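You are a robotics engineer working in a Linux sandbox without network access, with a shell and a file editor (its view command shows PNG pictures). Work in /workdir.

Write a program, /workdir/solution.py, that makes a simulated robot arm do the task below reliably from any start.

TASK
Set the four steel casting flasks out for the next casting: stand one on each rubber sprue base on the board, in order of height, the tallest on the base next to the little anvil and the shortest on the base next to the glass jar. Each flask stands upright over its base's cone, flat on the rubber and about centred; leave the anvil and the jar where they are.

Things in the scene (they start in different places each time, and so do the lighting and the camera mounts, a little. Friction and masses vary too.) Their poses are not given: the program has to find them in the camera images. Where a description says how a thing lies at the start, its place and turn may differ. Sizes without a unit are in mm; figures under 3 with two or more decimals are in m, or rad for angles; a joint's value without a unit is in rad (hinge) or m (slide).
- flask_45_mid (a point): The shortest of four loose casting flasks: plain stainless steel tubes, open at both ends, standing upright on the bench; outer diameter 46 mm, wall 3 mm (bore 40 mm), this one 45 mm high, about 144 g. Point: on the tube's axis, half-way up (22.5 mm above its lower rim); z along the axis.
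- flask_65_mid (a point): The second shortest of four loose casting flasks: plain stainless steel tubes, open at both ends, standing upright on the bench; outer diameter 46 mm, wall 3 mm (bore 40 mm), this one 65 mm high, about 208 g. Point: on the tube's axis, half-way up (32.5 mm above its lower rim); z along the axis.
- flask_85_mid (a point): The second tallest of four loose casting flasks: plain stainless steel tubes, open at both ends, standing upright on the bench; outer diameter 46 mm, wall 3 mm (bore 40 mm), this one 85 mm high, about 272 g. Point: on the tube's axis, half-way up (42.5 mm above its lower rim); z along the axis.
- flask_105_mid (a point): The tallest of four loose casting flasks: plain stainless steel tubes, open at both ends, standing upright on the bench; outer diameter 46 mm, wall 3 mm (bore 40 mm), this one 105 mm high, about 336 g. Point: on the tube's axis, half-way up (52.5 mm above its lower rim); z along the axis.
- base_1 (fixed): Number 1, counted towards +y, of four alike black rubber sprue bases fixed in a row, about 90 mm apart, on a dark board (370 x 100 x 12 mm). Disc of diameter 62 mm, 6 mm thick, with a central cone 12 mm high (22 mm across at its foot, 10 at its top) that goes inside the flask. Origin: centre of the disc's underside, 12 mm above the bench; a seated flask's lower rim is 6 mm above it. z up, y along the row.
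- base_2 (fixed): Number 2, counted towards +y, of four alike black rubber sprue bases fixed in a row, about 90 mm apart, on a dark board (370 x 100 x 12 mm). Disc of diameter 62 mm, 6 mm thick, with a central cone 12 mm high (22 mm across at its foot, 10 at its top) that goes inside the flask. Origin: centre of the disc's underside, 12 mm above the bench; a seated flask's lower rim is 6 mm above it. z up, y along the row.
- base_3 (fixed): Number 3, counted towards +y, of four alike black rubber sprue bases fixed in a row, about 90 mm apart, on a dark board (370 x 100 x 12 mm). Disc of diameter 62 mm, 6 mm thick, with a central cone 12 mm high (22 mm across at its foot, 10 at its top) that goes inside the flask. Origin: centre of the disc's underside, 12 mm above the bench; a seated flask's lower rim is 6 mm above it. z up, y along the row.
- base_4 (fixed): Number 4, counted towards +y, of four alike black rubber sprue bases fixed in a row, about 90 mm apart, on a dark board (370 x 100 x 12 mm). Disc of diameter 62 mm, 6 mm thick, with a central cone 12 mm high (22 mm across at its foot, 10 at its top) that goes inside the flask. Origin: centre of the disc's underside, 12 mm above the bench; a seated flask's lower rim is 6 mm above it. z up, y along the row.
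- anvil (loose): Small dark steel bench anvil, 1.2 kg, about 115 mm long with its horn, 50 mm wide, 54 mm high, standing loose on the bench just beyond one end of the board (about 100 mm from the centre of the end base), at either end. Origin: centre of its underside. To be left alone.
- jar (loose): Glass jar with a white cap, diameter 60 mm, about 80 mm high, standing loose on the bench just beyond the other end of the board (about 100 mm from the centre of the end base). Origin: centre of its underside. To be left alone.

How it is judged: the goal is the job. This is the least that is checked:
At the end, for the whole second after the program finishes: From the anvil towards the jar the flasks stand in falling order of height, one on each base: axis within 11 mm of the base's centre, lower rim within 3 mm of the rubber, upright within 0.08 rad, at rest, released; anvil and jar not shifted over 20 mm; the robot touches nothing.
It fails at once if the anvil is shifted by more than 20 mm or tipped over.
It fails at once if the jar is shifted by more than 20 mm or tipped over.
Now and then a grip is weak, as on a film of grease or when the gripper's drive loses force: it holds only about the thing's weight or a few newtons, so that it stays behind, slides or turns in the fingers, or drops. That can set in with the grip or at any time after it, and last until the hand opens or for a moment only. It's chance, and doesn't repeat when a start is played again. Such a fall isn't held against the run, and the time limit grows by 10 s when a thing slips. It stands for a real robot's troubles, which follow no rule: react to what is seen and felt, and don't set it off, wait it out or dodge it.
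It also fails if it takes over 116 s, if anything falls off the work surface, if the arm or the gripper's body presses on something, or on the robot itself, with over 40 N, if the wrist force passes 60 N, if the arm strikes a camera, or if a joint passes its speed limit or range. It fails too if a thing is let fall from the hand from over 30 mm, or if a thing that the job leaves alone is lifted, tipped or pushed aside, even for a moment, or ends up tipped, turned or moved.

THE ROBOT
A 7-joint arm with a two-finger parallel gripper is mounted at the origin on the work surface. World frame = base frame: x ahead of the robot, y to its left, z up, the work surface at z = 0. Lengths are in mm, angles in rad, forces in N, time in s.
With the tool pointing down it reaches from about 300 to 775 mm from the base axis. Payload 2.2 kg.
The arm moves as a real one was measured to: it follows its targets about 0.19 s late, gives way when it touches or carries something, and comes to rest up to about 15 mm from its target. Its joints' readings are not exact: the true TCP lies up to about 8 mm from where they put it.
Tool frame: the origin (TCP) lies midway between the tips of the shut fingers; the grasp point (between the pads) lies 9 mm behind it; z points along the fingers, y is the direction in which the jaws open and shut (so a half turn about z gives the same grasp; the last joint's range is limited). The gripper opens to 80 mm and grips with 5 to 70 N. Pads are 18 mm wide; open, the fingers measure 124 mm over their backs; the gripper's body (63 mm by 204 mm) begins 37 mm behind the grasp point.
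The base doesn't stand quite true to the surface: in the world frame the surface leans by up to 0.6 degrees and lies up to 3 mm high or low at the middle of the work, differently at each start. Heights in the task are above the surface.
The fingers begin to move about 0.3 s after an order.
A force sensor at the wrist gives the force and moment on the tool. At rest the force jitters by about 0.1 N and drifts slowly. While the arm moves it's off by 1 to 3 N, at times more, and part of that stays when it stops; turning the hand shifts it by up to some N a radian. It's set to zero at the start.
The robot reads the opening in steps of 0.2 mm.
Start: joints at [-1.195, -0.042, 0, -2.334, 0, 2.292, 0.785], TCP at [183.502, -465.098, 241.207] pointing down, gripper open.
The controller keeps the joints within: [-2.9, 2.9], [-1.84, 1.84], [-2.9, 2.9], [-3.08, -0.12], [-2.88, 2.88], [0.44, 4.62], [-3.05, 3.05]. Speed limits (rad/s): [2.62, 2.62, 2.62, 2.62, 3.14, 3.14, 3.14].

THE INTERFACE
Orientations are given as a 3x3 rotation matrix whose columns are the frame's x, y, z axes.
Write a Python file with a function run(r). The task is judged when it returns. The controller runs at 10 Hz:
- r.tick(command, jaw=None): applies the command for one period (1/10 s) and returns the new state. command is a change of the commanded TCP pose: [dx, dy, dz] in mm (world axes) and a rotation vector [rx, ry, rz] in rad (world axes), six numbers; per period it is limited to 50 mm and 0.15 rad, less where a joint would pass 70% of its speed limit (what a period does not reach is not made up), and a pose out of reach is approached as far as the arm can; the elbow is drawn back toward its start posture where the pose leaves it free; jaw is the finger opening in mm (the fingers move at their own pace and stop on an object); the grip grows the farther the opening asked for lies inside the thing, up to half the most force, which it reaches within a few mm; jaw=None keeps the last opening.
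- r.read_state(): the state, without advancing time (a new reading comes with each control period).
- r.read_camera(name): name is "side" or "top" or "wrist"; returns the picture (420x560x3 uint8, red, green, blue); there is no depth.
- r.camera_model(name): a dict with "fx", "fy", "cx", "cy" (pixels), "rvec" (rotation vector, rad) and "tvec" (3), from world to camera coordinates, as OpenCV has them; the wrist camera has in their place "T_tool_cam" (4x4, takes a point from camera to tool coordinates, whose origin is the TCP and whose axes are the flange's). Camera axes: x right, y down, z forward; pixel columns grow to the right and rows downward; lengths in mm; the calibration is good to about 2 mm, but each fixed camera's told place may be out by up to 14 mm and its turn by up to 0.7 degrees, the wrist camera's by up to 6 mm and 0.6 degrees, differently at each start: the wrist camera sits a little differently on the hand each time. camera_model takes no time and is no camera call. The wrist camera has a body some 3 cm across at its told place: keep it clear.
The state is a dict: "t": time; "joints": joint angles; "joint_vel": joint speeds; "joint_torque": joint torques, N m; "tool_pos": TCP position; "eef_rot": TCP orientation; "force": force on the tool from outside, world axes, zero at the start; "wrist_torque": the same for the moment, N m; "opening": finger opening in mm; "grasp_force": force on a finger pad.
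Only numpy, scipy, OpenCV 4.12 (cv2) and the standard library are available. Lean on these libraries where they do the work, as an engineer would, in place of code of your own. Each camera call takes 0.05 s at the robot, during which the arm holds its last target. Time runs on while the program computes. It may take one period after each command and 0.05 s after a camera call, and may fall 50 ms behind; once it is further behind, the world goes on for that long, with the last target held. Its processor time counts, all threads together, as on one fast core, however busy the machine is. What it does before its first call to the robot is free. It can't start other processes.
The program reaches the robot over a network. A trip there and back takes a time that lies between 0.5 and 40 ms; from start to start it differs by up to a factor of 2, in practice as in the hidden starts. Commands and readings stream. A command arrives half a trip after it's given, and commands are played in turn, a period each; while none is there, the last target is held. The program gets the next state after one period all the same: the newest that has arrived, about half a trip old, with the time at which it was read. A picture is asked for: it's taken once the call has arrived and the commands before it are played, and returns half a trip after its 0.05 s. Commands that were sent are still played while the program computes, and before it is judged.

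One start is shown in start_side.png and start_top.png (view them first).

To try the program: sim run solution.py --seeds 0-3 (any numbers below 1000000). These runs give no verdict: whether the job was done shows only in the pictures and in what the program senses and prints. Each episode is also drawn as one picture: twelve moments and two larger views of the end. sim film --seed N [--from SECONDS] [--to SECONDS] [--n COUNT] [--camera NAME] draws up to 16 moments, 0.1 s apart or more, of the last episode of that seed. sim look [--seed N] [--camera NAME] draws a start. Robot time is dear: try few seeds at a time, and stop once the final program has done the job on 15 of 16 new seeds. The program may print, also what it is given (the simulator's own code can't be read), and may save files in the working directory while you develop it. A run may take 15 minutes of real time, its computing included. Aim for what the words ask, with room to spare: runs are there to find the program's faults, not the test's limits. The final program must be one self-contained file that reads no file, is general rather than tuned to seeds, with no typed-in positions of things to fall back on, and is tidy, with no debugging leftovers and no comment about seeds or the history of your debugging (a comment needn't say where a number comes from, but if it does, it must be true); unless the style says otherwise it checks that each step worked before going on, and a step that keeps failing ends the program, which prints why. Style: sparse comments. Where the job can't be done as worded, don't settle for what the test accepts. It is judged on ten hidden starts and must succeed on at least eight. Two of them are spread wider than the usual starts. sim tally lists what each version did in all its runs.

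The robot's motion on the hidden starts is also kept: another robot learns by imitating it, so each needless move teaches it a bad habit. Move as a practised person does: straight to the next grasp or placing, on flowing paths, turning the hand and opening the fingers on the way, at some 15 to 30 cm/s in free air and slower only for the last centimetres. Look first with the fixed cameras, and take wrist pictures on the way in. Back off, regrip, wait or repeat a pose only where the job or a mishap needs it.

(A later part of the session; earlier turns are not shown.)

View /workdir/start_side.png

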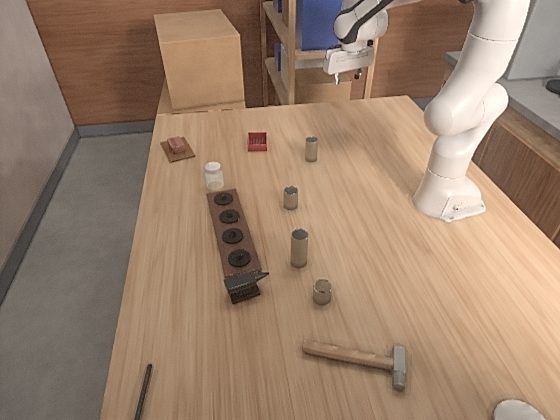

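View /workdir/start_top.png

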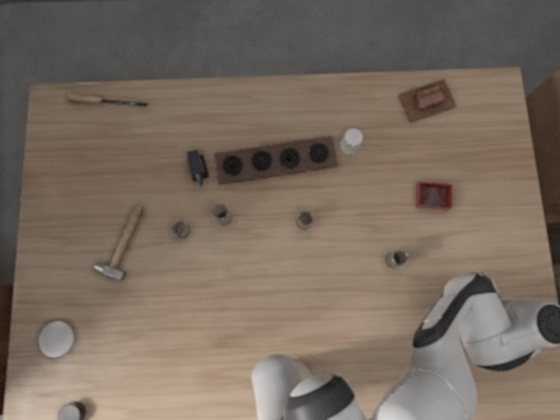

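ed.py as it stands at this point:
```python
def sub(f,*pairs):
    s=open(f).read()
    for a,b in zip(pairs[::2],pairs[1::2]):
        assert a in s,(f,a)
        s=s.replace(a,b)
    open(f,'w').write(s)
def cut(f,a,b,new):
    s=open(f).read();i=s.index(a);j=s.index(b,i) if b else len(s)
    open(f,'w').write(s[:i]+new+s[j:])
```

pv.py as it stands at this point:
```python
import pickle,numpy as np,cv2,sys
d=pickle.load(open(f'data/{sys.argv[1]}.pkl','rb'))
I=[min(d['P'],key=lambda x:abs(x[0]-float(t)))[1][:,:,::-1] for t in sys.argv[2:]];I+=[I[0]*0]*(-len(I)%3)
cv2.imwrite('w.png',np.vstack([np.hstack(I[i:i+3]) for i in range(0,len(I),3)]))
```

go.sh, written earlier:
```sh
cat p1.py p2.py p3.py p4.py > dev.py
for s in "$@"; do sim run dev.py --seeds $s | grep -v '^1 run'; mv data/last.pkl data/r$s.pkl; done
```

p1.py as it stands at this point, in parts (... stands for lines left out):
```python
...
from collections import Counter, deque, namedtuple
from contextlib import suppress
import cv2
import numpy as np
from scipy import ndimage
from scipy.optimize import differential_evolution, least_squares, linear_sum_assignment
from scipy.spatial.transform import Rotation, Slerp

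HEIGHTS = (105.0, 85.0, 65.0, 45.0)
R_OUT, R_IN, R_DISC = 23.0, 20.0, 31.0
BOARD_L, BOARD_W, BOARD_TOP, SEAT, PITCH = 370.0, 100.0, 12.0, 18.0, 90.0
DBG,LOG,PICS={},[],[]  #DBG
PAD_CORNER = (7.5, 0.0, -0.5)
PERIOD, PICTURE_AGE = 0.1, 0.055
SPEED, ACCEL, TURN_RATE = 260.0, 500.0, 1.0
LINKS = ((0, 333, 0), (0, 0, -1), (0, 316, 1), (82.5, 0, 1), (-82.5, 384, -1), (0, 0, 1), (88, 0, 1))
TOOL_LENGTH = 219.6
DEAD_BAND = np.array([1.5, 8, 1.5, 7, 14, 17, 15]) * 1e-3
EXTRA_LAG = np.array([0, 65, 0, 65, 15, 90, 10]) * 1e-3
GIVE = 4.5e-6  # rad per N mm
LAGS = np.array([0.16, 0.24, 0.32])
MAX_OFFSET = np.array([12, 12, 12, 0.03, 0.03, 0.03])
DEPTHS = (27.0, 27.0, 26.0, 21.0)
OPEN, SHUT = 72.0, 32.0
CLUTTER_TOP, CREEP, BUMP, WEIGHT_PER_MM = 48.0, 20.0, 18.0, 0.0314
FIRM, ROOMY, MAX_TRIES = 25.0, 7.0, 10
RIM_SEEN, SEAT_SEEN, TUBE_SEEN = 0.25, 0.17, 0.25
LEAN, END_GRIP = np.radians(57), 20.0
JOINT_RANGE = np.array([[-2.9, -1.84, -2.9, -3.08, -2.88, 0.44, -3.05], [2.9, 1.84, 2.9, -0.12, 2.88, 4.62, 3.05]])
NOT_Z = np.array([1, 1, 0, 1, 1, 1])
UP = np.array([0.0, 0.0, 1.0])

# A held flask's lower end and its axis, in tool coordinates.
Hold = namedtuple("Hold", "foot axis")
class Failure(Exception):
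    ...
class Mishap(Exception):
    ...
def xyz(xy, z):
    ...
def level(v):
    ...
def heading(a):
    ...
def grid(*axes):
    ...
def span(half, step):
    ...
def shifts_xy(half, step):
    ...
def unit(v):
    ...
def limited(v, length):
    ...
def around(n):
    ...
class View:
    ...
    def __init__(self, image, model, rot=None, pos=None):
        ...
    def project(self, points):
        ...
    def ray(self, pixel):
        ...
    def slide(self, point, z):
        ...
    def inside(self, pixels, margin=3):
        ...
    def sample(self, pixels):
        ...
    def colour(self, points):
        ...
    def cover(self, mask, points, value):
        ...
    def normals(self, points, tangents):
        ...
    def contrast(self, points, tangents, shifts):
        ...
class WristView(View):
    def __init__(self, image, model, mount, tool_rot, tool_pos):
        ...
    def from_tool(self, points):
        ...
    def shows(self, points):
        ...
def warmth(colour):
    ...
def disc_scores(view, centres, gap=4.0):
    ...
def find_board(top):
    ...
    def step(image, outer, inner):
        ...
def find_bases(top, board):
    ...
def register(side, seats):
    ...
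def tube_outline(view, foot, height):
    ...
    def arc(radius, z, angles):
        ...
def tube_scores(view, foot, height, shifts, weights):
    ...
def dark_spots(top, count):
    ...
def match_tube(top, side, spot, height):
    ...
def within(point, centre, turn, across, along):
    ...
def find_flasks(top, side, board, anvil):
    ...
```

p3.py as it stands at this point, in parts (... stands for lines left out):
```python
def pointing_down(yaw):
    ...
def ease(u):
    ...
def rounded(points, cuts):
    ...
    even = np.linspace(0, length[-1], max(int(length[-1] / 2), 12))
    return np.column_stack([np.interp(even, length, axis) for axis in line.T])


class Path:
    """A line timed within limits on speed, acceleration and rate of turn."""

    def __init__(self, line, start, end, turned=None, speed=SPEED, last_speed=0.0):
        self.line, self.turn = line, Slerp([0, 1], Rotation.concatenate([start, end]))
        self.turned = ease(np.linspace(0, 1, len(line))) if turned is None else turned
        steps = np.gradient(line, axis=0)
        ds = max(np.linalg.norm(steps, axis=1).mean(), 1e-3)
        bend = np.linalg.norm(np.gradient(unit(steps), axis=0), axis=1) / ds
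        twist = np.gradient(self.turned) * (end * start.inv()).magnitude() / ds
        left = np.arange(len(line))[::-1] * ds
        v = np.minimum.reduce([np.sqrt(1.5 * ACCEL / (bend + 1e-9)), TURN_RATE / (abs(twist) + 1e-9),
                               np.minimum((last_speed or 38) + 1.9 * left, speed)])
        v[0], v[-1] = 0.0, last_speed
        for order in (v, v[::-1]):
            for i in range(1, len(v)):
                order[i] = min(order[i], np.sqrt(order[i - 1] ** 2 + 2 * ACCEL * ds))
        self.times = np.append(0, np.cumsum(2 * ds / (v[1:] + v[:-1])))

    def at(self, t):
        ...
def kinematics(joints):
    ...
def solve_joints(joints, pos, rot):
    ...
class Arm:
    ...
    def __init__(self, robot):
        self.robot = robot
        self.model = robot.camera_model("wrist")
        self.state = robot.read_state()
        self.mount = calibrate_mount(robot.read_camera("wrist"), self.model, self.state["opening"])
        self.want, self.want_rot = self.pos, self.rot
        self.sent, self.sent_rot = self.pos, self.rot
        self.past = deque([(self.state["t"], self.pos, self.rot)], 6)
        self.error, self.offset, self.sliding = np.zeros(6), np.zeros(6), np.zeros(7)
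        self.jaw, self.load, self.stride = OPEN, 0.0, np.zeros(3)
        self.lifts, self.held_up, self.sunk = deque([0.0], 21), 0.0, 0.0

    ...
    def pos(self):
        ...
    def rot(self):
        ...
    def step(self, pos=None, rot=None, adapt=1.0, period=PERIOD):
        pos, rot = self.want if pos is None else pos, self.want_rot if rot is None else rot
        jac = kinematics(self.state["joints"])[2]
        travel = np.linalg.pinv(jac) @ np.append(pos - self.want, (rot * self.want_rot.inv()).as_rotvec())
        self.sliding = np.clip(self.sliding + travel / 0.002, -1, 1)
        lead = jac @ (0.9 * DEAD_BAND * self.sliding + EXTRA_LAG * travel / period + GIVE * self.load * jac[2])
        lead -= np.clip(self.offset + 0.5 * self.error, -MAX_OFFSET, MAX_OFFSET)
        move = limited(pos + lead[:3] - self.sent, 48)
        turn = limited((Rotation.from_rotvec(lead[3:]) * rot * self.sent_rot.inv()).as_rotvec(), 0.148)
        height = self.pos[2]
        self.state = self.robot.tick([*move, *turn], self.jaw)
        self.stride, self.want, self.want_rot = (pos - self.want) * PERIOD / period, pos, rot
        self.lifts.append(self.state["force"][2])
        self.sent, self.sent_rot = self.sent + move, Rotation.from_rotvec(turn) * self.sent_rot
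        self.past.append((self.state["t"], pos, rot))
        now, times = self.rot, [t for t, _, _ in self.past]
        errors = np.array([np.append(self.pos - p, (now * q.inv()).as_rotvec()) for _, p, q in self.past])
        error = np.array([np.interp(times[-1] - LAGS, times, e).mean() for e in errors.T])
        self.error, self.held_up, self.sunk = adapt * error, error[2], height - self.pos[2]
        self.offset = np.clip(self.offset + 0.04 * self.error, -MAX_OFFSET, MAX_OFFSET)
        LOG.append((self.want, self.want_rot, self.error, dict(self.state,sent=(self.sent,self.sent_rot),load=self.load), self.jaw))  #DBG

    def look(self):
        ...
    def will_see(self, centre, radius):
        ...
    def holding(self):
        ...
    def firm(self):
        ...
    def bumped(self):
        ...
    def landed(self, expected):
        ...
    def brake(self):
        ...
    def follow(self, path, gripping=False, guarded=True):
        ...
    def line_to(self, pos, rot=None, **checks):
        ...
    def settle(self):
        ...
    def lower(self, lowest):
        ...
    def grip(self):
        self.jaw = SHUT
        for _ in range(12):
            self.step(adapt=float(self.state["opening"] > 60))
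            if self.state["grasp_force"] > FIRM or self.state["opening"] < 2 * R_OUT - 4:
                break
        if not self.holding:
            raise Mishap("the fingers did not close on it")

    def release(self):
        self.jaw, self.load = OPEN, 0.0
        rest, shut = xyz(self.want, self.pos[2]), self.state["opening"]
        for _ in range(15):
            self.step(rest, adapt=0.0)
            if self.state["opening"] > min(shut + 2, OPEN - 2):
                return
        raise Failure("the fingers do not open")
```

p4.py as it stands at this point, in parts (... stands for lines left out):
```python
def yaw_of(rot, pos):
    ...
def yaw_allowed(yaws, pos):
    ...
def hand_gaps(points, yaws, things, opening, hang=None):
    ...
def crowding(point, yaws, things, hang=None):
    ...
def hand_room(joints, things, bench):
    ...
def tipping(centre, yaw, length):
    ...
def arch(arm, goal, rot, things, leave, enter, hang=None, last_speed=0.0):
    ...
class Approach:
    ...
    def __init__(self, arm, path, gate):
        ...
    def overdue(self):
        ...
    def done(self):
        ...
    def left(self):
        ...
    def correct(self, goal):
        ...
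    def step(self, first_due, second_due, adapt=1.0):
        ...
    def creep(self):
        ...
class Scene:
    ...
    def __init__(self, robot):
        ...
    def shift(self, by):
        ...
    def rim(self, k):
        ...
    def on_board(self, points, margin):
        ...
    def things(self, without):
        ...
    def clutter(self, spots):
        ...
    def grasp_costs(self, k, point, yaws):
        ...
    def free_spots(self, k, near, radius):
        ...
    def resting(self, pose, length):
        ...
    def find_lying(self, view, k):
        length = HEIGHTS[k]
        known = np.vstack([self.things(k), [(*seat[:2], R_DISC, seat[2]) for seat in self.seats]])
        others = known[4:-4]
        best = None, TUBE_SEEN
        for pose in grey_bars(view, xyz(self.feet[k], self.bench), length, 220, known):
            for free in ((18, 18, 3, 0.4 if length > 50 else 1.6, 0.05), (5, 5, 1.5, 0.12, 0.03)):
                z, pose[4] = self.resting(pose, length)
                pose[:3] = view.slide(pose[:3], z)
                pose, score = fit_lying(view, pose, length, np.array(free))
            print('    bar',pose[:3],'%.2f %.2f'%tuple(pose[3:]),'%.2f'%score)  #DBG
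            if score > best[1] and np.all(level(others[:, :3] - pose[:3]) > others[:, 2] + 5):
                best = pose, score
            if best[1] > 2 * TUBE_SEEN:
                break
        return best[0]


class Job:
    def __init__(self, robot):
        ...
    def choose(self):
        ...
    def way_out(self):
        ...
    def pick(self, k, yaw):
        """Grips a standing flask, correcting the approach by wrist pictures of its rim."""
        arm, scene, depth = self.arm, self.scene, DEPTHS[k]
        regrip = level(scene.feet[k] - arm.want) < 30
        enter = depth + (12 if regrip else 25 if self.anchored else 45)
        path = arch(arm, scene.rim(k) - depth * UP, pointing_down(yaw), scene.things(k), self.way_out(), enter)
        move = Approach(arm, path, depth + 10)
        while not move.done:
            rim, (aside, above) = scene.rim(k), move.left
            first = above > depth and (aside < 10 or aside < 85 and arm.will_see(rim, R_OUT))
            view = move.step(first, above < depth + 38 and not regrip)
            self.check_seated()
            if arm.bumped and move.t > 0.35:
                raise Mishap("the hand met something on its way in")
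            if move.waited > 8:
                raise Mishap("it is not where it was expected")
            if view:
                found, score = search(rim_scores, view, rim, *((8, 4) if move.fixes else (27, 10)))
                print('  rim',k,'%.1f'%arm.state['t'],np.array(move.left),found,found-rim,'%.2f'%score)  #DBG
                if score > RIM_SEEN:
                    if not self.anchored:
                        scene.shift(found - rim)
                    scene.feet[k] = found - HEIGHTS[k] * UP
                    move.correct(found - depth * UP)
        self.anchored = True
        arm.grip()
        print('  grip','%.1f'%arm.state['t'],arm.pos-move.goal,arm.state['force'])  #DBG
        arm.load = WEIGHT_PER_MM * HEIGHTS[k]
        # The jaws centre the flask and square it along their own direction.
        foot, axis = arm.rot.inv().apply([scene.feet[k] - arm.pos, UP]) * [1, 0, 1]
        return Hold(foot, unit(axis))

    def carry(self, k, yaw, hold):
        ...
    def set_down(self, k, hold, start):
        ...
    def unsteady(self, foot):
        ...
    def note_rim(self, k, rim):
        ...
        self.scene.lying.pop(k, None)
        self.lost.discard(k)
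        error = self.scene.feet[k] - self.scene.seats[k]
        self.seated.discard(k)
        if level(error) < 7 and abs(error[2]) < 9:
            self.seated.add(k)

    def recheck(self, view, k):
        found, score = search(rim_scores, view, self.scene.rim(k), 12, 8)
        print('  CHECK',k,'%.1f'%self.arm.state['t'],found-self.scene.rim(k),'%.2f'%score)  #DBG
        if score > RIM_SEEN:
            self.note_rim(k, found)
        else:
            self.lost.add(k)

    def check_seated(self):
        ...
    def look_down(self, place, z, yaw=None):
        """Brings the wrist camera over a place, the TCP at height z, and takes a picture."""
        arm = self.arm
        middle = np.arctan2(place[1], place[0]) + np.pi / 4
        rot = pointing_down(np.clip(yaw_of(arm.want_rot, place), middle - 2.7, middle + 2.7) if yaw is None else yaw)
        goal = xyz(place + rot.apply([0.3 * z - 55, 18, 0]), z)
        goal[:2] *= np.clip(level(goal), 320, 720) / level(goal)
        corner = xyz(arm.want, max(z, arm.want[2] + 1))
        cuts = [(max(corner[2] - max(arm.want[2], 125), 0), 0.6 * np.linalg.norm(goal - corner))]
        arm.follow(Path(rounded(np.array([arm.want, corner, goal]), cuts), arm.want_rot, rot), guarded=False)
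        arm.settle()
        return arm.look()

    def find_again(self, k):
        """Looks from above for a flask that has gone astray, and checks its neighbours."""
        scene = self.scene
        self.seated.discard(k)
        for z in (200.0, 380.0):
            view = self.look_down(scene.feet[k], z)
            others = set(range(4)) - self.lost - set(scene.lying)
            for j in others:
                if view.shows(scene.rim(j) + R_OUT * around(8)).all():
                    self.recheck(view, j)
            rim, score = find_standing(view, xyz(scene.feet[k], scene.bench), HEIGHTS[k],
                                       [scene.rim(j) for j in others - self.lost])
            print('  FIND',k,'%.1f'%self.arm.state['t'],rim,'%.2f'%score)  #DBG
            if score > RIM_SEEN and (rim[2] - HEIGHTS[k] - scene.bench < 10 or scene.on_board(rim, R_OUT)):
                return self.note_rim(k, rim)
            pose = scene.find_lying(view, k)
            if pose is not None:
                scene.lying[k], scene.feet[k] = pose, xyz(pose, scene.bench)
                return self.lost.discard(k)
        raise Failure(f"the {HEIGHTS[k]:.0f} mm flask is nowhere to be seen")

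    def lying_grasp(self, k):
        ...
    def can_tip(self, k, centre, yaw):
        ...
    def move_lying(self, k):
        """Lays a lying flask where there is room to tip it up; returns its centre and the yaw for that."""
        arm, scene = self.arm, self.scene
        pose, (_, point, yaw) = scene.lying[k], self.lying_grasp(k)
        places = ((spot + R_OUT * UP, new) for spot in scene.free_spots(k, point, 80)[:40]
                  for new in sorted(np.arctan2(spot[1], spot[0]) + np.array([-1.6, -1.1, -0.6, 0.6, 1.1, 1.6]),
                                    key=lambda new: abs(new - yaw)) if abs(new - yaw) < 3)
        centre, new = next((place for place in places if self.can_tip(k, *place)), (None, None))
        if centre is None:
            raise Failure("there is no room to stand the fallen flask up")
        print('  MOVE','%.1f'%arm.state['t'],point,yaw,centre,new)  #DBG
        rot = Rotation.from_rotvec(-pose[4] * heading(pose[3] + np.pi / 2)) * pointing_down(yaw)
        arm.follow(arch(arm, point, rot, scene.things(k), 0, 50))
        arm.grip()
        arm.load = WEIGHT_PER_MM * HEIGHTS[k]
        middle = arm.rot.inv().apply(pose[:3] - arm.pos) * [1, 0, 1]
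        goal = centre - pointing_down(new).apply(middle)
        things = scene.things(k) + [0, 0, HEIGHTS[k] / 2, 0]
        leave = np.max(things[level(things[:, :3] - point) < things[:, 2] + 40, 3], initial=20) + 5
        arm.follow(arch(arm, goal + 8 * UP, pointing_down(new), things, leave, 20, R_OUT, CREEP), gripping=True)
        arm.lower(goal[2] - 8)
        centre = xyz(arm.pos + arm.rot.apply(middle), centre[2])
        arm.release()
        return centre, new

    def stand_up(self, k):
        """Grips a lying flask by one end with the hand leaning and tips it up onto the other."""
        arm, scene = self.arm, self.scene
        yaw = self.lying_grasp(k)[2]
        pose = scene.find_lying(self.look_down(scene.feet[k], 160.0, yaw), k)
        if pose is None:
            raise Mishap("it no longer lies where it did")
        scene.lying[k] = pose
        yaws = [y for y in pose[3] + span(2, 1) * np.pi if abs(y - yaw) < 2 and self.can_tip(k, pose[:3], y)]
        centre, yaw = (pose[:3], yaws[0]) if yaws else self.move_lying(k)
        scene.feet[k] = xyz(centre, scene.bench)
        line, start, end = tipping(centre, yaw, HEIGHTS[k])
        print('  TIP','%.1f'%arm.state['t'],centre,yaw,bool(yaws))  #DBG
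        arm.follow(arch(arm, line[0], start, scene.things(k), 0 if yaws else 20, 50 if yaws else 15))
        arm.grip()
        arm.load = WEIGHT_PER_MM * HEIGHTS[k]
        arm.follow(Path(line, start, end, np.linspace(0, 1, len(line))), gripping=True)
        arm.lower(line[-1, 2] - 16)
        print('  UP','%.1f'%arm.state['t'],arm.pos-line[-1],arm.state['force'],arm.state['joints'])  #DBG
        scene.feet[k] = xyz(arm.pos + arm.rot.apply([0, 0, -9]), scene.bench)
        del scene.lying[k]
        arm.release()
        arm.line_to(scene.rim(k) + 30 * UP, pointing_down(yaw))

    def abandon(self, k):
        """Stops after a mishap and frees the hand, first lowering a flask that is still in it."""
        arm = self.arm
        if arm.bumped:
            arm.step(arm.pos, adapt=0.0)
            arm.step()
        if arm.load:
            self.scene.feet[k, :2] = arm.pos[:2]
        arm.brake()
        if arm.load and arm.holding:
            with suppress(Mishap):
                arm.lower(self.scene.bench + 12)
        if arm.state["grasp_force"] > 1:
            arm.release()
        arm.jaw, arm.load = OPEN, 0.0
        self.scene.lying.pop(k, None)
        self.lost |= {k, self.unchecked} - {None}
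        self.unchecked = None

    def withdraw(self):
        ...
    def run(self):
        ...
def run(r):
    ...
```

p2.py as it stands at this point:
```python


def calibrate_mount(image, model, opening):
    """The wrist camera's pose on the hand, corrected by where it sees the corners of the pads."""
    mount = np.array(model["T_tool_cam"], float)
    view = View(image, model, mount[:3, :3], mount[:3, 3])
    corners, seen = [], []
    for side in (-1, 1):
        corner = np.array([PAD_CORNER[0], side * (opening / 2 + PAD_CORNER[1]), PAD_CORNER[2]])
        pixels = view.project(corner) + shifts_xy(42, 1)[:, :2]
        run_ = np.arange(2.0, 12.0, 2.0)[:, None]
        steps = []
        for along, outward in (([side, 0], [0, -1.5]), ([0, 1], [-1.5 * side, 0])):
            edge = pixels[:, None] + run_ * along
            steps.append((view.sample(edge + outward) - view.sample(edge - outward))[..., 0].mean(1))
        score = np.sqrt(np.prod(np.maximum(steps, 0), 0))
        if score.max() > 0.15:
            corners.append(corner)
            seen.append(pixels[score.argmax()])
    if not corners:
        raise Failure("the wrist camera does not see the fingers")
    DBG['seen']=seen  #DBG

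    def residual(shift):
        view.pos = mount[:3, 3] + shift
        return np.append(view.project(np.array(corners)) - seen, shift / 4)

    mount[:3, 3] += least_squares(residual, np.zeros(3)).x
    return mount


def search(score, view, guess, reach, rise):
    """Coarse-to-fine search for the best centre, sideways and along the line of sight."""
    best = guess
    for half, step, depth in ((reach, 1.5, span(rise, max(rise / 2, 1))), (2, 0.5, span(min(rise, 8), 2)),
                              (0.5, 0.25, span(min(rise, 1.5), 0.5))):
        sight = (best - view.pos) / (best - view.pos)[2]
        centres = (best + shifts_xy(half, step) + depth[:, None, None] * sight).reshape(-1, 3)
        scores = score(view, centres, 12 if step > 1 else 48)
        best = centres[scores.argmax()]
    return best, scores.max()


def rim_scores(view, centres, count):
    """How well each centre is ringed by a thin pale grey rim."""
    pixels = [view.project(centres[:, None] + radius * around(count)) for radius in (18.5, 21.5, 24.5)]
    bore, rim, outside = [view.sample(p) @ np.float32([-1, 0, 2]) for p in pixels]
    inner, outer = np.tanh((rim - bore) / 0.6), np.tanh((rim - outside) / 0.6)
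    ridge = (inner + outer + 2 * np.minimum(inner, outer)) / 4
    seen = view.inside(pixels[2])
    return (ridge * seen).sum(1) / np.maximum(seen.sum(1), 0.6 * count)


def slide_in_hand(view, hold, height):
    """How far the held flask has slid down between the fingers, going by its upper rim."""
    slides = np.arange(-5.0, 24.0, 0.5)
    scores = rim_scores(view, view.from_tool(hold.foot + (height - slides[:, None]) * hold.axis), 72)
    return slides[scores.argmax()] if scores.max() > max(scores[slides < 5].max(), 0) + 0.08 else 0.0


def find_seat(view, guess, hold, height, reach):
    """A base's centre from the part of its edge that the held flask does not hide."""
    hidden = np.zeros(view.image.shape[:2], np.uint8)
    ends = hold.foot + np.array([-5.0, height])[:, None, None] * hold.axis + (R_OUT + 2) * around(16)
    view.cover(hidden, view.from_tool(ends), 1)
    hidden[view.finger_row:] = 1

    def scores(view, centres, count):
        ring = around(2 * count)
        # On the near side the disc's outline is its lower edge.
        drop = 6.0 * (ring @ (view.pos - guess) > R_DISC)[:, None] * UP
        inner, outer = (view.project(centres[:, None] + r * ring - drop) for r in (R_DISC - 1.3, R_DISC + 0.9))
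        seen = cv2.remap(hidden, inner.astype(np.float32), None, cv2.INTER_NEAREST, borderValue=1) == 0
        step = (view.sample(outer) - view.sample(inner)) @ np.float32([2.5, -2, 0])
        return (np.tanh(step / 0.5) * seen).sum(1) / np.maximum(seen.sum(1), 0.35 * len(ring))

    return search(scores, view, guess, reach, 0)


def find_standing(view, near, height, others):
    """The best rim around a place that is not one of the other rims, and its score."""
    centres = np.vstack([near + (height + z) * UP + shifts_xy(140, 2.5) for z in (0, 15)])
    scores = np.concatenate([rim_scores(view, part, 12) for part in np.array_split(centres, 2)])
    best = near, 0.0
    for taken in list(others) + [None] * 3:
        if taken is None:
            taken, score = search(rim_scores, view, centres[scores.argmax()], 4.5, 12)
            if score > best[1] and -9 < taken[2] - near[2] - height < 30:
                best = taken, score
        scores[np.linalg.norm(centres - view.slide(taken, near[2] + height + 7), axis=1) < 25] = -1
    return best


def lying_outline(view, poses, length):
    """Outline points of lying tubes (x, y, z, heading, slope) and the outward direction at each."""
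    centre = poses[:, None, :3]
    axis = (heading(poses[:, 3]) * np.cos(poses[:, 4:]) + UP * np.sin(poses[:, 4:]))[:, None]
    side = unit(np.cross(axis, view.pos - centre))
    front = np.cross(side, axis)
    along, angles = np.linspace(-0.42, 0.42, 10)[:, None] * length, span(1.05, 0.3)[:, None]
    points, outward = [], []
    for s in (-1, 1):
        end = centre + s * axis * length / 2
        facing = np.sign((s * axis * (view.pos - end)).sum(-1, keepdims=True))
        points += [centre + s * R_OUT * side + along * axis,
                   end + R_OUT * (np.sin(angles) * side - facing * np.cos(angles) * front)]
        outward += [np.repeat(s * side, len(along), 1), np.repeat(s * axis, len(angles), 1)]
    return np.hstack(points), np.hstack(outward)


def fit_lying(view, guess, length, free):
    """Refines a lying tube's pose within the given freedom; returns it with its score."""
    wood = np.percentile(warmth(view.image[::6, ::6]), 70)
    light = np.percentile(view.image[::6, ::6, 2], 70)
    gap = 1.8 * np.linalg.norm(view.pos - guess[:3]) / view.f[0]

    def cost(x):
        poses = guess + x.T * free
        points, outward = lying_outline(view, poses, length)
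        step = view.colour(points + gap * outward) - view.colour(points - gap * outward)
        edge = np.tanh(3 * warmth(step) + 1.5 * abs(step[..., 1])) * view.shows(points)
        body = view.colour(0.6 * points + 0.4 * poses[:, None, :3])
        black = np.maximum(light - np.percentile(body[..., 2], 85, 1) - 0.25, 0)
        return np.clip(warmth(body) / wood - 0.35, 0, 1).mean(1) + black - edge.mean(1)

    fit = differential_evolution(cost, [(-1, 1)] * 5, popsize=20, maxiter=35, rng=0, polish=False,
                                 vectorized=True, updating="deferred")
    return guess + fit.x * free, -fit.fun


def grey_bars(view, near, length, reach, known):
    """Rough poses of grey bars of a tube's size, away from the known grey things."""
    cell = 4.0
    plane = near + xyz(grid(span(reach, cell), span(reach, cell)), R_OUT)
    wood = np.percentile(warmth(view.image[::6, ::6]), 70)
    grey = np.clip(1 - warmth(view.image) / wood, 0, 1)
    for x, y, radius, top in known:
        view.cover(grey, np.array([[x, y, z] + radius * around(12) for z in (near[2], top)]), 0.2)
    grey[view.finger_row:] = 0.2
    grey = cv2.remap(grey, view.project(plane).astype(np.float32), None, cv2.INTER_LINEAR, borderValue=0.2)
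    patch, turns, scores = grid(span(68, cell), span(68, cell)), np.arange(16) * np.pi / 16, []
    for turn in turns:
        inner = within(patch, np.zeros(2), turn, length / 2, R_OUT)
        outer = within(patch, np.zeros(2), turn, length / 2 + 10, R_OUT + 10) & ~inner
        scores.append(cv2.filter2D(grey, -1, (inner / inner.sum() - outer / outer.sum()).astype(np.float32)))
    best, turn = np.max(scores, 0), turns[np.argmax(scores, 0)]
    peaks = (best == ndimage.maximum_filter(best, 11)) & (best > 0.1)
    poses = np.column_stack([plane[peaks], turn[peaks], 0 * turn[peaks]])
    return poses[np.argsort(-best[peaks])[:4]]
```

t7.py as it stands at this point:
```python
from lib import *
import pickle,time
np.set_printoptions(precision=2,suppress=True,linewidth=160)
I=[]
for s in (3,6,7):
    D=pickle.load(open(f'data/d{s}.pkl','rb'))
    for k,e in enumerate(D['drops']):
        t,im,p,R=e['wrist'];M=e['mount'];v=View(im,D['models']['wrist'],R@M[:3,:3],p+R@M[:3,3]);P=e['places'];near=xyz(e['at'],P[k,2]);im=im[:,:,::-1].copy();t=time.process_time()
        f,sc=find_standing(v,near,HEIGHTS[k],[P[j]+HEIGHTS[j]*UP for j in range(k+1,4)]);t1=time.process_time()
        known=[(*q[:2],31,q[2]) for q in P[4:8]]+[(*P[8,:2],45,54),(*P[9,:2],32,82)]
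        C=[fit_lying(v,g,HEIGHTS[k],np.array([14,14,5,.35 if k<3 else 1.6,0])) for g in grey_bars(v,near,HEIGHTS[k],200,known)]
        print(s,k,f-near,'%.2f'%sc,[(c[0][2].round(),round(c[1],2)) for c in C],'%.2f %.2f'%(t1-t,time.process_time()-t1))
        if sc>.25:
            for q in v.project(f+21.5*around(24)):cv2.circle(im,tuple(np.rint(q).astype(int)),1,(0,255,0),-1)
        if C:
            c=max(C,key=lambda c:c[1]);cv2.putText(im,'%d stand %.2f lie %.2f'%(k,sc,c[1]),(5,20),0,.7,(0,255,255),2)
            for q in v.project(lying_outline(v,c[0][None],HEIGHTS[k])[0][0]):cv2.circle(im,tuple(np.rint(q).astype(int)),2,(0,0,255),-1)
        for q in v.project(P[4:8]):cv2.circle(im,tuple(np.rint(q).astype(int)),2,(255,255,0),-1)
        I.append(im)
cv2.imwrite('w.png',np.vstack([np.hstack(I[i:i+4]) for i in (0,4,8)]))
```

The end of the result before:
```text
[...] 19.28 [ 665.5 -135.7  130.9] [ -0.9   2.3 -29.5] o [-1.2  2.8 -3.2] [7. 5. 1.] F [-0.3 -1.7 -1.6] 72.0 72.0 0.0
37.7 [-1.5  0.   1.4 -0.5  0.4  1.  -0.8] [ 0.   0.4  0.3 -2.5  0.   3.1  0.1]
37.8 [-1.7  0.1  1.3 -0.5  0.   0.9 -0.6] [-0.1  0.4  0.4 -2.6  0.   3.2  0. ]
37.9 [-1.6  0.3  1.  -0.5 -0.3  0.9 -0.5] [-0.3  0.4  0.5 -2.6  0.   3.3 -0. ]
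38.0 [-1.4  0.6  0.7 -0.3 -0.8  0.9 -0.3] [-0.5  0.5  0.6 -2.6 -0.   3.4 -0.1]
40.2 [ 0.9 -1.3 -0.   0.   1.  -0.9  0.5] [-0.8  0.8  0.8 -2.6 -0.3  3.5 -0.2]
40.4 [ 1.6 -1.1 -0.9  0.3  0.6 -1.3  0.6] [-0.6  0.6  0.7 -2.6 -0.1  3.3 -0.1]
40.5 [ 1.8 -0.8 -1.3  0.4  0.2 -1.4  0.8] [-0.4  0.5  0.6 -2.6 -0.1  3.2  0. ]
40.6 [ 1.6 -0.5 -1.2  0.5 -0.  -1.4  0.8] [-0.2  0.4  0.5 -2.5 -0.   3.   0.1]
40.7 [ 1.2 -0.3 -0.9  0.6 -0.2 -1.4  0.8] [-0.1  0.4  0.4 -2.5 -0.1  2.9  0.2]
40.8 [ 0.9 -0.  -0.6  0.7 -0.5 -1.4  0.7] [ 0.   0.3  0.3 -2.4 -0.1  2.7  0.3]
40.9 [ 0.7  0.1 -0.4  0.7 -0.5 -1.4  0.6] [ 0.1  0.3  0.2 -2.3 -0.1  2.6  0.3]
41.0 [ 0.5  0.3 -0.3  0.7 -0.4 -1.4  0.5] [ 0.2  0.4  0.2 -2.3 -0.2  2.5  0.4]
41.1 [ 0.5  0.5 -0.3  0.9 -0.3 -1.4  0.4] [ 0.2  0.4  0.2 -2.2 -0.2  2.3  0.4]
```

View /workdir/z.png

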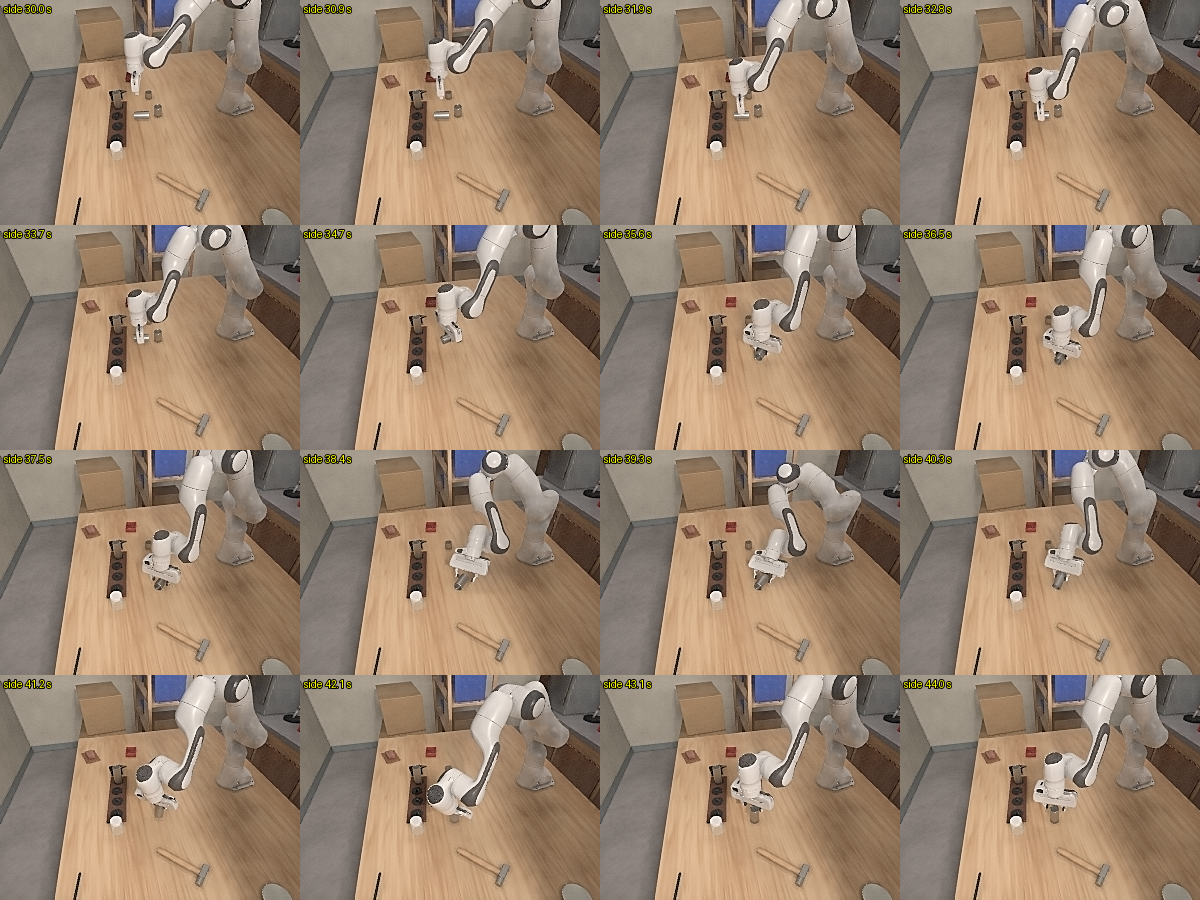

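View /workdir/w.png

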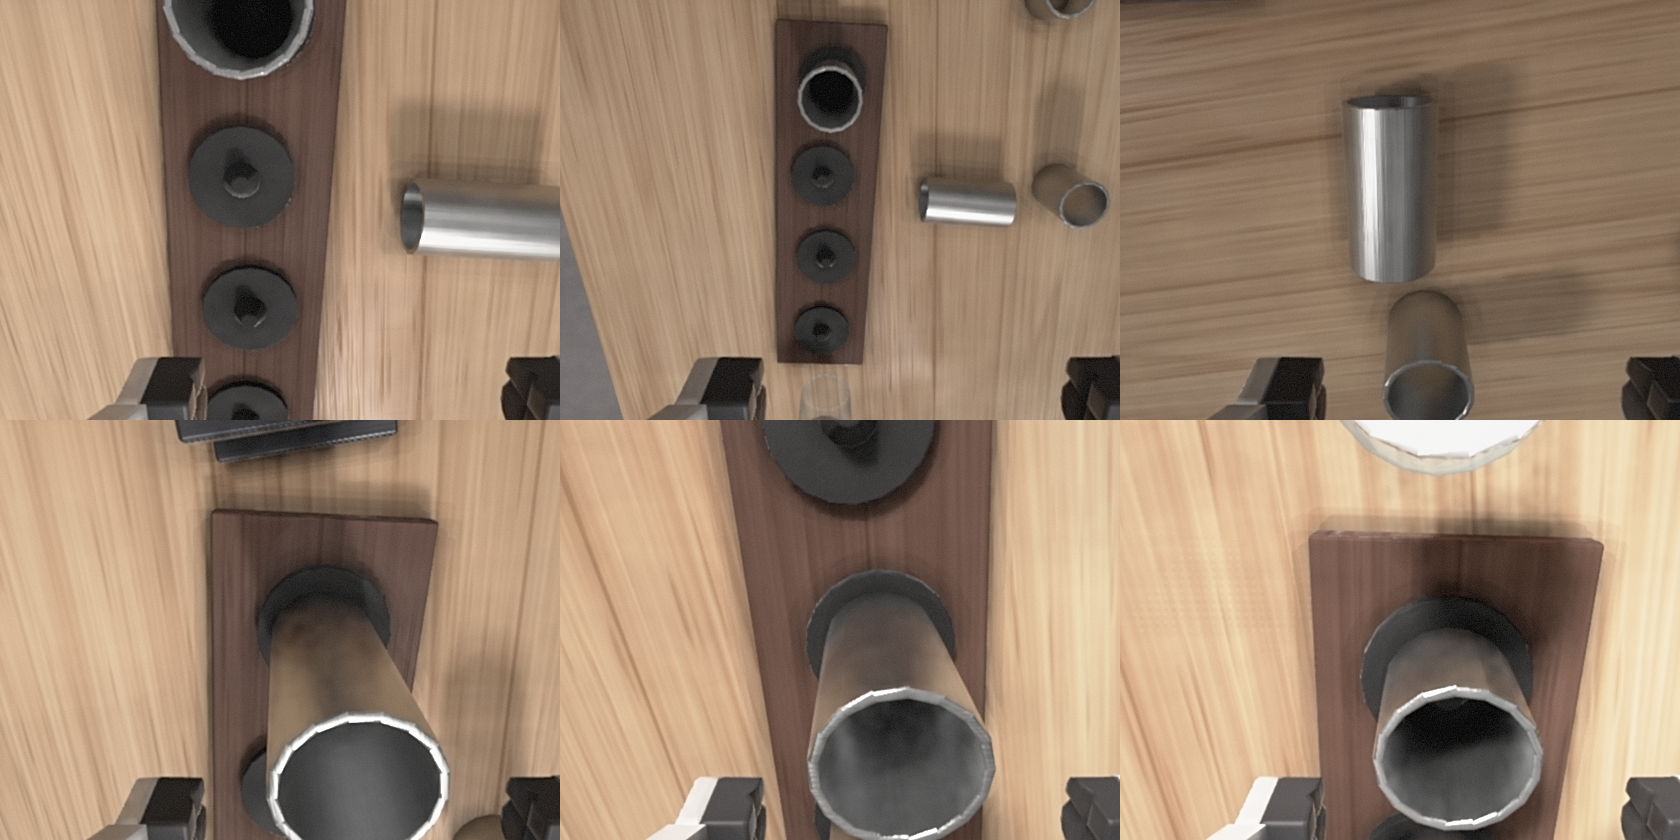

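```bash
cd /workdir; python3 - <<'E'
from ed import *
sub('p1.py',"SPEED, ACCEL, TURN_RATE = 260.0, 500.0, 1.0","SPEED, ACCEL, TURN_RATES = 260.0, 500.0, np.array([0.5, 0.5, 1.1])")
sub('p3.py',"turned=None, speed=SPEED, last_speed=0.0","turned=None, last_speed=0.0, accel=ACCEL","(end * start.inv()).magnitude() / ds","np.linalg.norm((end * start.inv()).as_rotvec() / TURN_RATES) / ds","TURN_RATE / (abs","1 / (abs","left, speed)","left, SPEED)","2 * ACCEL * ds","2 * accel * ds",
"        self.offset = np.clip(self.offset + 0.04 * self.error","        gain = 0.04 + 0.12 * NOT_Z * (abs(travel).max() < 0.02)\n        self.offset = np.clip(self.offset + gain * self.error",
"self.step(rest, adapt=0.0)","self.step(rest, adapt=NOT_Z)",
"        self.lifts.append(","        if self.state[\"grasp_force\"] > 1:\n            self.last_gripped = self.pos\n        self.lifts.append(",
"        self.lifts, self.held_up","        self.last_gripped = self.pos\n        self.lifts, self.held_up",
"""            self.step(adapt=float(self.state["opening"] > 60))
            if self.state["grasp_force"] > FIRM or""","""            touching = self.holding
            self.step(adapt=float(self.state["opening"] > 60))
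            if self.firm or touching or""")
sub('p4.py',"np.linspace(0, 1, len(line))), gripping","np.linspace(0, 1, len(line)), accel=HEIGHTS[k] / 2), gripping",
"        arm.grip()\n        arm.load = WEIGHT_PER_MM * HEIGHTS[k]\n        arm.follow(Path","        arm.settle()\n        arm.grip()\n        arm.load = WEIGHT_PER_MM * HEIGHTS[k]\n        arm.follow(Path",
"self.scene.feet[k, :2] = arm.pos[:2]","self.scene.feet[k, :2] = arm.last_gripped[:2]",
"def recheck(self, view, k):","def recheck(self, view, k, slack=0.0):","self.scene.rim(k), 12, 8)","self.scene.rim(k), 12 + slack, 8)",
"""        if score > RIM_SEEN:
            self.note_rim(k, found)
        else:
            self.lost.add(k)
""","""        if score < RIM_SEEN:
            self.lost.add(k)
        elif level(found - self.scene.rim(k)) >= slack:
            self.note_rim(k, found)
""","self.recheck(view, j)","self.recheck(view, j, z / 25)","best[1] > 2 * TUBE_SEEN","best[1] > 1.6 * TUBE_SEEN")
sub('p2.py',"    return guess + fit.x * free, -fit.fun\n","""    pose = guess + fit.x * free
    # A lying tube's highlights run along it, so its shade varies across it only.
    skin = grid(span(0.3, 0.1) * length, span(18, 3))[..., None]
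    shade = view.colour(pose[:3] + skin[..., 0, :] * heading(pose[3]) + skin[..., 1, :] * heading(pose[3] + np.pi / 2))
    return pose, 0.5 * shade[..., 2].mean(0).var() / (shade[..., 2].var() + 0.003) - fit.fun
""")
sub('p1.py',"0.25, 0.17, 0.25","0.22, 0.17, 0.5")
sub('t7.py',"v=View(im,D['models']['wrist'],R@M[:3,:3],p+R@M[:3,3])","v=WristView(im,D['models']['wrist'],M,R,p)")
E
cat p1.py p2.py p3.py p4.py > lib.py; OMP_NUM_THREADS=1 python3 t7.py | sed 's/np.float64//g'; python3 pv.py r1 12.1 13.4 4.9 8.1 20.1 22.2;  bash go.sh 8 9 10 11 | grep -v -e ' rim' -e '^flask'
```

View /workdir/w.png

```text
3 0 [-40.82 -96.35 129.5 ] 0.02 [((18.0), (0.86)), ((18.0), (0.5)), ((27.0), (-0.35)), ((18.0), (0.01))] 0.12 0.24
3 1 [ 33.3  114.59  93.  ] 0.12 [((21.0), (1.02)), ((28.0), (0.59)), ((21.0), (0.64)), ((25.0), (-0.25))] 0.11 0.21
3 2 [142.73 -31.58  62.5 ] 0.14 [((25.0), (0.86)), ((24.0), (0.78)), ((18.0), (0.97)), ((28.0), (0.27))] 0.13 0.21
3 3 [ 2.75  3.45 44.  ] 0.82 [((17.0), (0.91)), ((17.0), (0.92)), ((23.0), (0.11)), ((25.0), (0.19))] 0.11 0.25
6 0 [-12.92   5.18  99.5 ] 0.82 [((22.0), (0.29)), ((25.0), (-0.08)), ((22.0), (-0.33)), ((32.0), (-0.21))] 0.12 0.29
6 1 [-109.63  127.54   98.5 ] 0.76 [((22.0), (0.88)), ((22.0), (0.33)), ((22.0), (0.15)), ((23.0), (-0.02))] 0.11 0.29
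6 2 [-116.76  -20.23   84.  ] 0.08 [((22.0), (0.92)), ((24.0), (0.95)), ((29.0), (0.89)), ((23.0), (0.21))] 0.12 0.24
6 3 [-102.86  -45.66   53.  ] 0.04 [((22.0), (0.74)), ((22.0), (0.75)), ((28.0), (0.7)), ((32.0), (0.62))] 0.13 0.27
7 0 [ -1.12   4.08 104.  ] 0.81 [((21.0), (0.0)), ((27.0), (0.09))] 0.12 0.17
7 1 [19.79 42.61 96.  ] 0.13 [((19.0), (0.9)), ((25.0), (-0.18))] 0.12 0.14
7 2 [139.12 -56.67  93.5 ] 0.10 [((19.0), (0.76)), ((28.0), (0.75)), ((18.0), (0.9)), ((25.0), (-0.17))] 0.12 0.25
7 3 [-17.66  14.69  45.5 ] 0.79 [((23.0), (0.95)), ((17.0), (0.73)), ((17.0), (0.81)), ((25.0), (0.25))] 0.13 0.26
seed 8: ran (32.97 s, 0.28 s of it while the program computed)
  peaks (forces smoothed over 0.04 s; joint_speed as a share of its limit): {'wrist_N': 6.56, 'joint_speed': 0.33}
  printed:
    flask 0 [ 422.7 -116.1    0. ] -1.30 -1.40
      grip 4.3 [ 0.6 -1.7  1.5] [-0.9  0.4  3.4]
      seat 0 5.9 [29.8 52.4] [634.8  15.8  19.5] [ 1.  -0.2  0. ] 0.65 
      seat 0 6.3 [ 2.4 31.1] [634.   15.   19.5] [-0.8 -0.8  0. ] 0.69 
      down 7.1 [-1.5 -0.5  0.7] [-3.2  0.9  3.8]
    flask 1 [375.2 246.9   1.5] -1.40 -1.40
      CHECK 0 8.2 [-2.9  0.2 -2. ] 0.90
      grip 11.3 [ 2.  -0.4  2.3] [-0.4  0.2  1.9]
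      seat 1 13.1 [30.5 54. ] [619.2 103.9  20.2] [0.8 0.8 0. ] 0.64 
      seat 1 13.5 [ 1.9 30.7] [617.7 104.4  20.2] [-1.5  0.5  0. ] 0.70 
      down 14.5 [-0.4  0.3 -1. ] [-1.8  0.2  0.3]
    flask 2 [ 469.4 -251.4    1.5] -1.40 -1.40
      CHECK 1 15.6 [-1.5 -0.  -1. ] 0.88
      grip 18.9 [0.8 0.9 2.5] [-0.9  0.8  1.3]
      seat 2 21.4 [31.1 79.9] [605.9 195.5  19.2] [0.8 1.  0. ] 0.62 
      seat 2 22.0 [ 4.4 25.5] [605.6 195.8  19.2] [-0.2  0.2  0. ] 0.70 
      down 23.0 [ 0.4 -1.8  0.6] [-2.1 -0.4  1.8]
    flask 3 [494.9  24.8   1.5] -1.00 -1.30
      CHECK 2 24.1 [-0.1 -3.9 -0.5] 0.82
      grip 26.6 [ 1.1 -0.3  2.7] [ 0.9 -0.5  0. ]
      seat 3 28.4 [32.7 57.9] [594.3 288.6  19.9] [-1.8  1.8  0. ] 0.66 
      seat 3 28.8 [ 2.9 33.2] [594.3 287.9  19.9] [ 0.  -0.8  0. ] 0.69 
      down 30.0 [ 0.6 -0.5 -0.5] [-2.2 -1.2  2.6]
      CHECK 3 31.1 [ 0.1 -1.1 -1. ] 0.80
    All four flasks stand on their bases.
seed 8 drawn, picture: /workdir/pics/film_50_8.png
seed 9: ran (31.9 s, 0.33 s of it while the program computed)
  peaks (forces smoothed over 0.04 s; joint_speed as a share of its limit): {'wrist_N': 5.0, 'joint_speed': 0.48}
  printed:
    flask 0 [369.  352.1   0. ] -1.20 -1.40
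      grip 5.9 [ 0.5  0.3 -1.1] [-1.9 -0.3  2.9]
      seat 0 8.6 [28.3 54.1] [ 628.1 -111.3   17.5] [ 8.5 -8.   0. ] 0.37 
      seat 0 9.0 [ 8.9 30.1] [ 626.6 -110.3   17.5] [-1.5  1.   0. ] 0.46 
      down 9.9 [-2.8  1.   1.3] [-2.2 -0.4  0.1]
    flask 1 [502.1 -95.1  -0.5] -1.00 -1.40
      CHECK 0 11.0 [-3.2  2.5  0. ] 0.83
      grip 13.1 [ 1.3 -0.8  2.6] [-0.1 -0.6  0.2]
      seat 1 14.4 [19.7 46.8] [619.4 -22.7  18.8] [-1.2  1.   0. ] 0.44 
      seat 1 14.7 [ 0.8 30.3] [618.9 -22.5  18.8] [-0.5  0.2  0. ] 0.46 
      down 15.9 [ 1.5  0.8 -2.4] [-1.8 -0.2  1. ]
    flask 2 [ 487.9 -246.    -0.5] -1.90 -1.60
      CHECK 1 17.0 [-0.1  0.8  2. ] 0.86
      grip 19.7 [1.1 1.1 2.5] [-1.1 -0.3  1.4]
      seat 2 21.7 [38.3 90.9] [604.6  68.1  16.4] [0.8 1.  0. ] 0.39 
      seat 2 22.4 [ 2.5 29.5] [604.1  69.1  16.4] [-0.5  1.   0. ] 0.46 
      down 23.3 [-0.  -0.9  1.1] [-2.  -0.5  0.6]
    flask 3 [477.4 120.4  -0.5] -1.20 -1.40
      CHECK 2 24.4 [-1.1 -1.5  2. ] 0.92
      grip 26.5 [ 0.7 -0.6  2.4] [-0.2 -0.6  0.5]
      seat 3 27.7 [25.8 48.5] [598.1 164.1  17.5] [0.  1.5 0. ] 0.41 
      seat 3 28.0 [ 5.5 27.3] [598.1 164.1  17.5] [0. 0. 0.] 0.50 
      down 29.0 [-0.2 -1.  -0.5] [-2.2 -1.1  1.9]
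      CHECK 3 30.0 [-0.4  0.3  1. ] 0.92
    All four flasks stand on their bases.
seed 9 drawn, picture: /workdir/pics/film_51_9.png
seed 10: ran (31.61 s, 0.32 s of it while the program computed)
  peaks (forces smoothed over 0.04 s; joint_speed as a share of its limit): {'wrist_N': 5.01, 'joint_speed': 0.37}
  printed:
    flask 0 [488.   84.7   0. ] -1.49 -1.69
      grip 5.2 [ 0.8 -0.1 -0.3] [-1.7 -1.   2.2]
      seat 0 7.0 [33.5 54.1] [ 643.3 -185.2   21.5] [ 6.2 -6.8  0. ] 0.50 
      seat 0 7.3 [ 6.7 31.2] [ 641.5 -184.9   21.5] [-1.8  0.2  0. ] 0.52 
      down 8.1 [-0.9  0.1 -0.4] [-2.6  1.6  2.8]
    flask 1 [ 541.9 -349.     3.5] -1.69 -1.69
      CHECK 0 9.1 [-2.1  0.5 -2.5] 0.92
      grip 11.6 [-0.7  1.1  0.5] [0.1 0.9 0.8]
      seat 1 13.7 [29.9 96.2] [656.6 -94.8  21.1] [-3.5  0.   0. ] 0.24 
      seat 1 14.4 [ 0.6 24. ] [658.4 -93.3  21.1] [1.8 1.5 0. ] 0.58 
      down 15.5 [ 0.9 -1.1 -0.1] [-0.9  0.8 -0.4]
    flask 2 [435.  -23.9   3.5] -1.69 -1.69
      CHECK 1 16.6 [-1.5 -2.3 -0.5] 0.91
      grip 19.2 [ 0.4 -0.4  3.3] [-0.7  0.3  0.9]
      seat 2 20.8 [29.  51.6] [671.7  -2.7  21. ] [0.8 2.5 0. ] 0.56 
      seat 2 21.2 [ 2.8 29.8] [670.4  -3.2  21. ] [-1.2 -0.5  0. ] 0.57 
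      down 22.2 [0.7 0.  0.4] [-0.8  0.2  0.7]
    flask 3 [529.4 207.3   3.5] -1.59 -1.69
      CHECK 2 23.3 [-0.5  0.3 -1. ] 0.93
      grip 25.9 [ 1.3 -1.   2. ] [-0.3 -0.1  0.2]
      seat 3 27.3 [32.3 51.7] [684.2  89.5  21.4] [-0.8  2.5  0. ] 0.52 
      seat 3 27.7 [ 2.6 31.2] [682.5  88.7  21.4] [-1.8 -0.8  0. ] 0.56 
      down 28.7 [ 1.2 -0.1  0.7] [-1.5  0.9  1.7]
      CHECK 3 29.8 [ 0.2 -1.8 -1. ] 0.91
    All four flasks stand on their bases.
seed 10 drawn, picture: /workdir/pics/film_52_10.png
seed 11: ran (30.69 s, 0.36 s of it while the program computed)
  peaks (forces smoothed over 0.04 s; joint_speed as a share of its limit): {'wrist_N': 4.06, 'joint_speed': 0.31}
  printed:
    flask 0 [ 362.1 -349.5    0. ] -1.50 -1.70
      grip 3.5 [-0.2 -1.2  2.2] [ 0.  -0.4  0.4]
      seat 0 5.2 [22.  52.3] [ 583.2 -223.5   17.5] [3.2 1.  0. ] 0.44 
      seat 0 5.6 [ 2.2 28. ] [ 582.2 -224.5   17.5] [-1. -1.  0.] 0.53 
      down 6.5 [-1.1 -0.   1.4] [-1.7  1.6  0.5]
    flask 1 [410.9 270.2  -0.5] -1.40 -1.70
      CHECK 0 7.6 [-2.4  1.3  0.5] 0.89
      grip 11.3 [ 1.  -1.9  2.2] [-0.  -0.8  1.8]
      seat 1 13.8 [27.8 54.3] [ 600.5 -136.    18.9] [2.2 0.  0. ] 0.43 
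      seat 1 14.2 [ 3.2 29. ] [ 599.5 -134.7   18.9] [-1.   1.2  0. ] 0.55 
      down 15.3 [ 1.   2.8 -2.2] [-1.4  0.4  0.1]
    flask 2 [ 399.2 -207.3   -0.5] -1.70 -1.70
      CHECK 1 16.4 [-0.1  3.5  2. ] 0.92
      grip 18.9 [ 1.4 -0.6  2.4] [-0.7 -0.2  0.5]
      seat 2 20.7 [28.8 85.4] [620.2 -46.7  16.8] [1.5 2.5 0. ] 0.44 
      seat 2 21.3 [ 2.7 29.8] [619.4 -46.4  16.8] [-0.8  0.2  0. ] 0.57 
      down 22.2 [ 0.  -0.8  1. ] [-2.   0.   0.9]
    flask 3 [516.1  33.   -0.5] -1.50 -1.70
      CHECK 2 23.3 [-1.6 -1.   2.5] 0.92
      grip 25.4 [ 1.4 -0.4  2.1] [-0.4 -0.6  0.7]
      seat 3 26.6 [20.2 46.9] [635.8  41.9  17.7] [1.2 0.8 0. ] 0.50 
      seat 3 26.9 [ 3.7 25.3] [635.3  41.6  17.7] [-0.5 -0.2  0. ] 0.57 
      down 27.8 [-0.6  0.1 -0.9] [-5.1  0.1  5.2]
      CHECK 3 28.8 [-0.5 -0.2  2.5] 0.94
    All four flasks stand on their bases.
seed 11 drawn, picture: /workdir/pics/film_53_11.png
```

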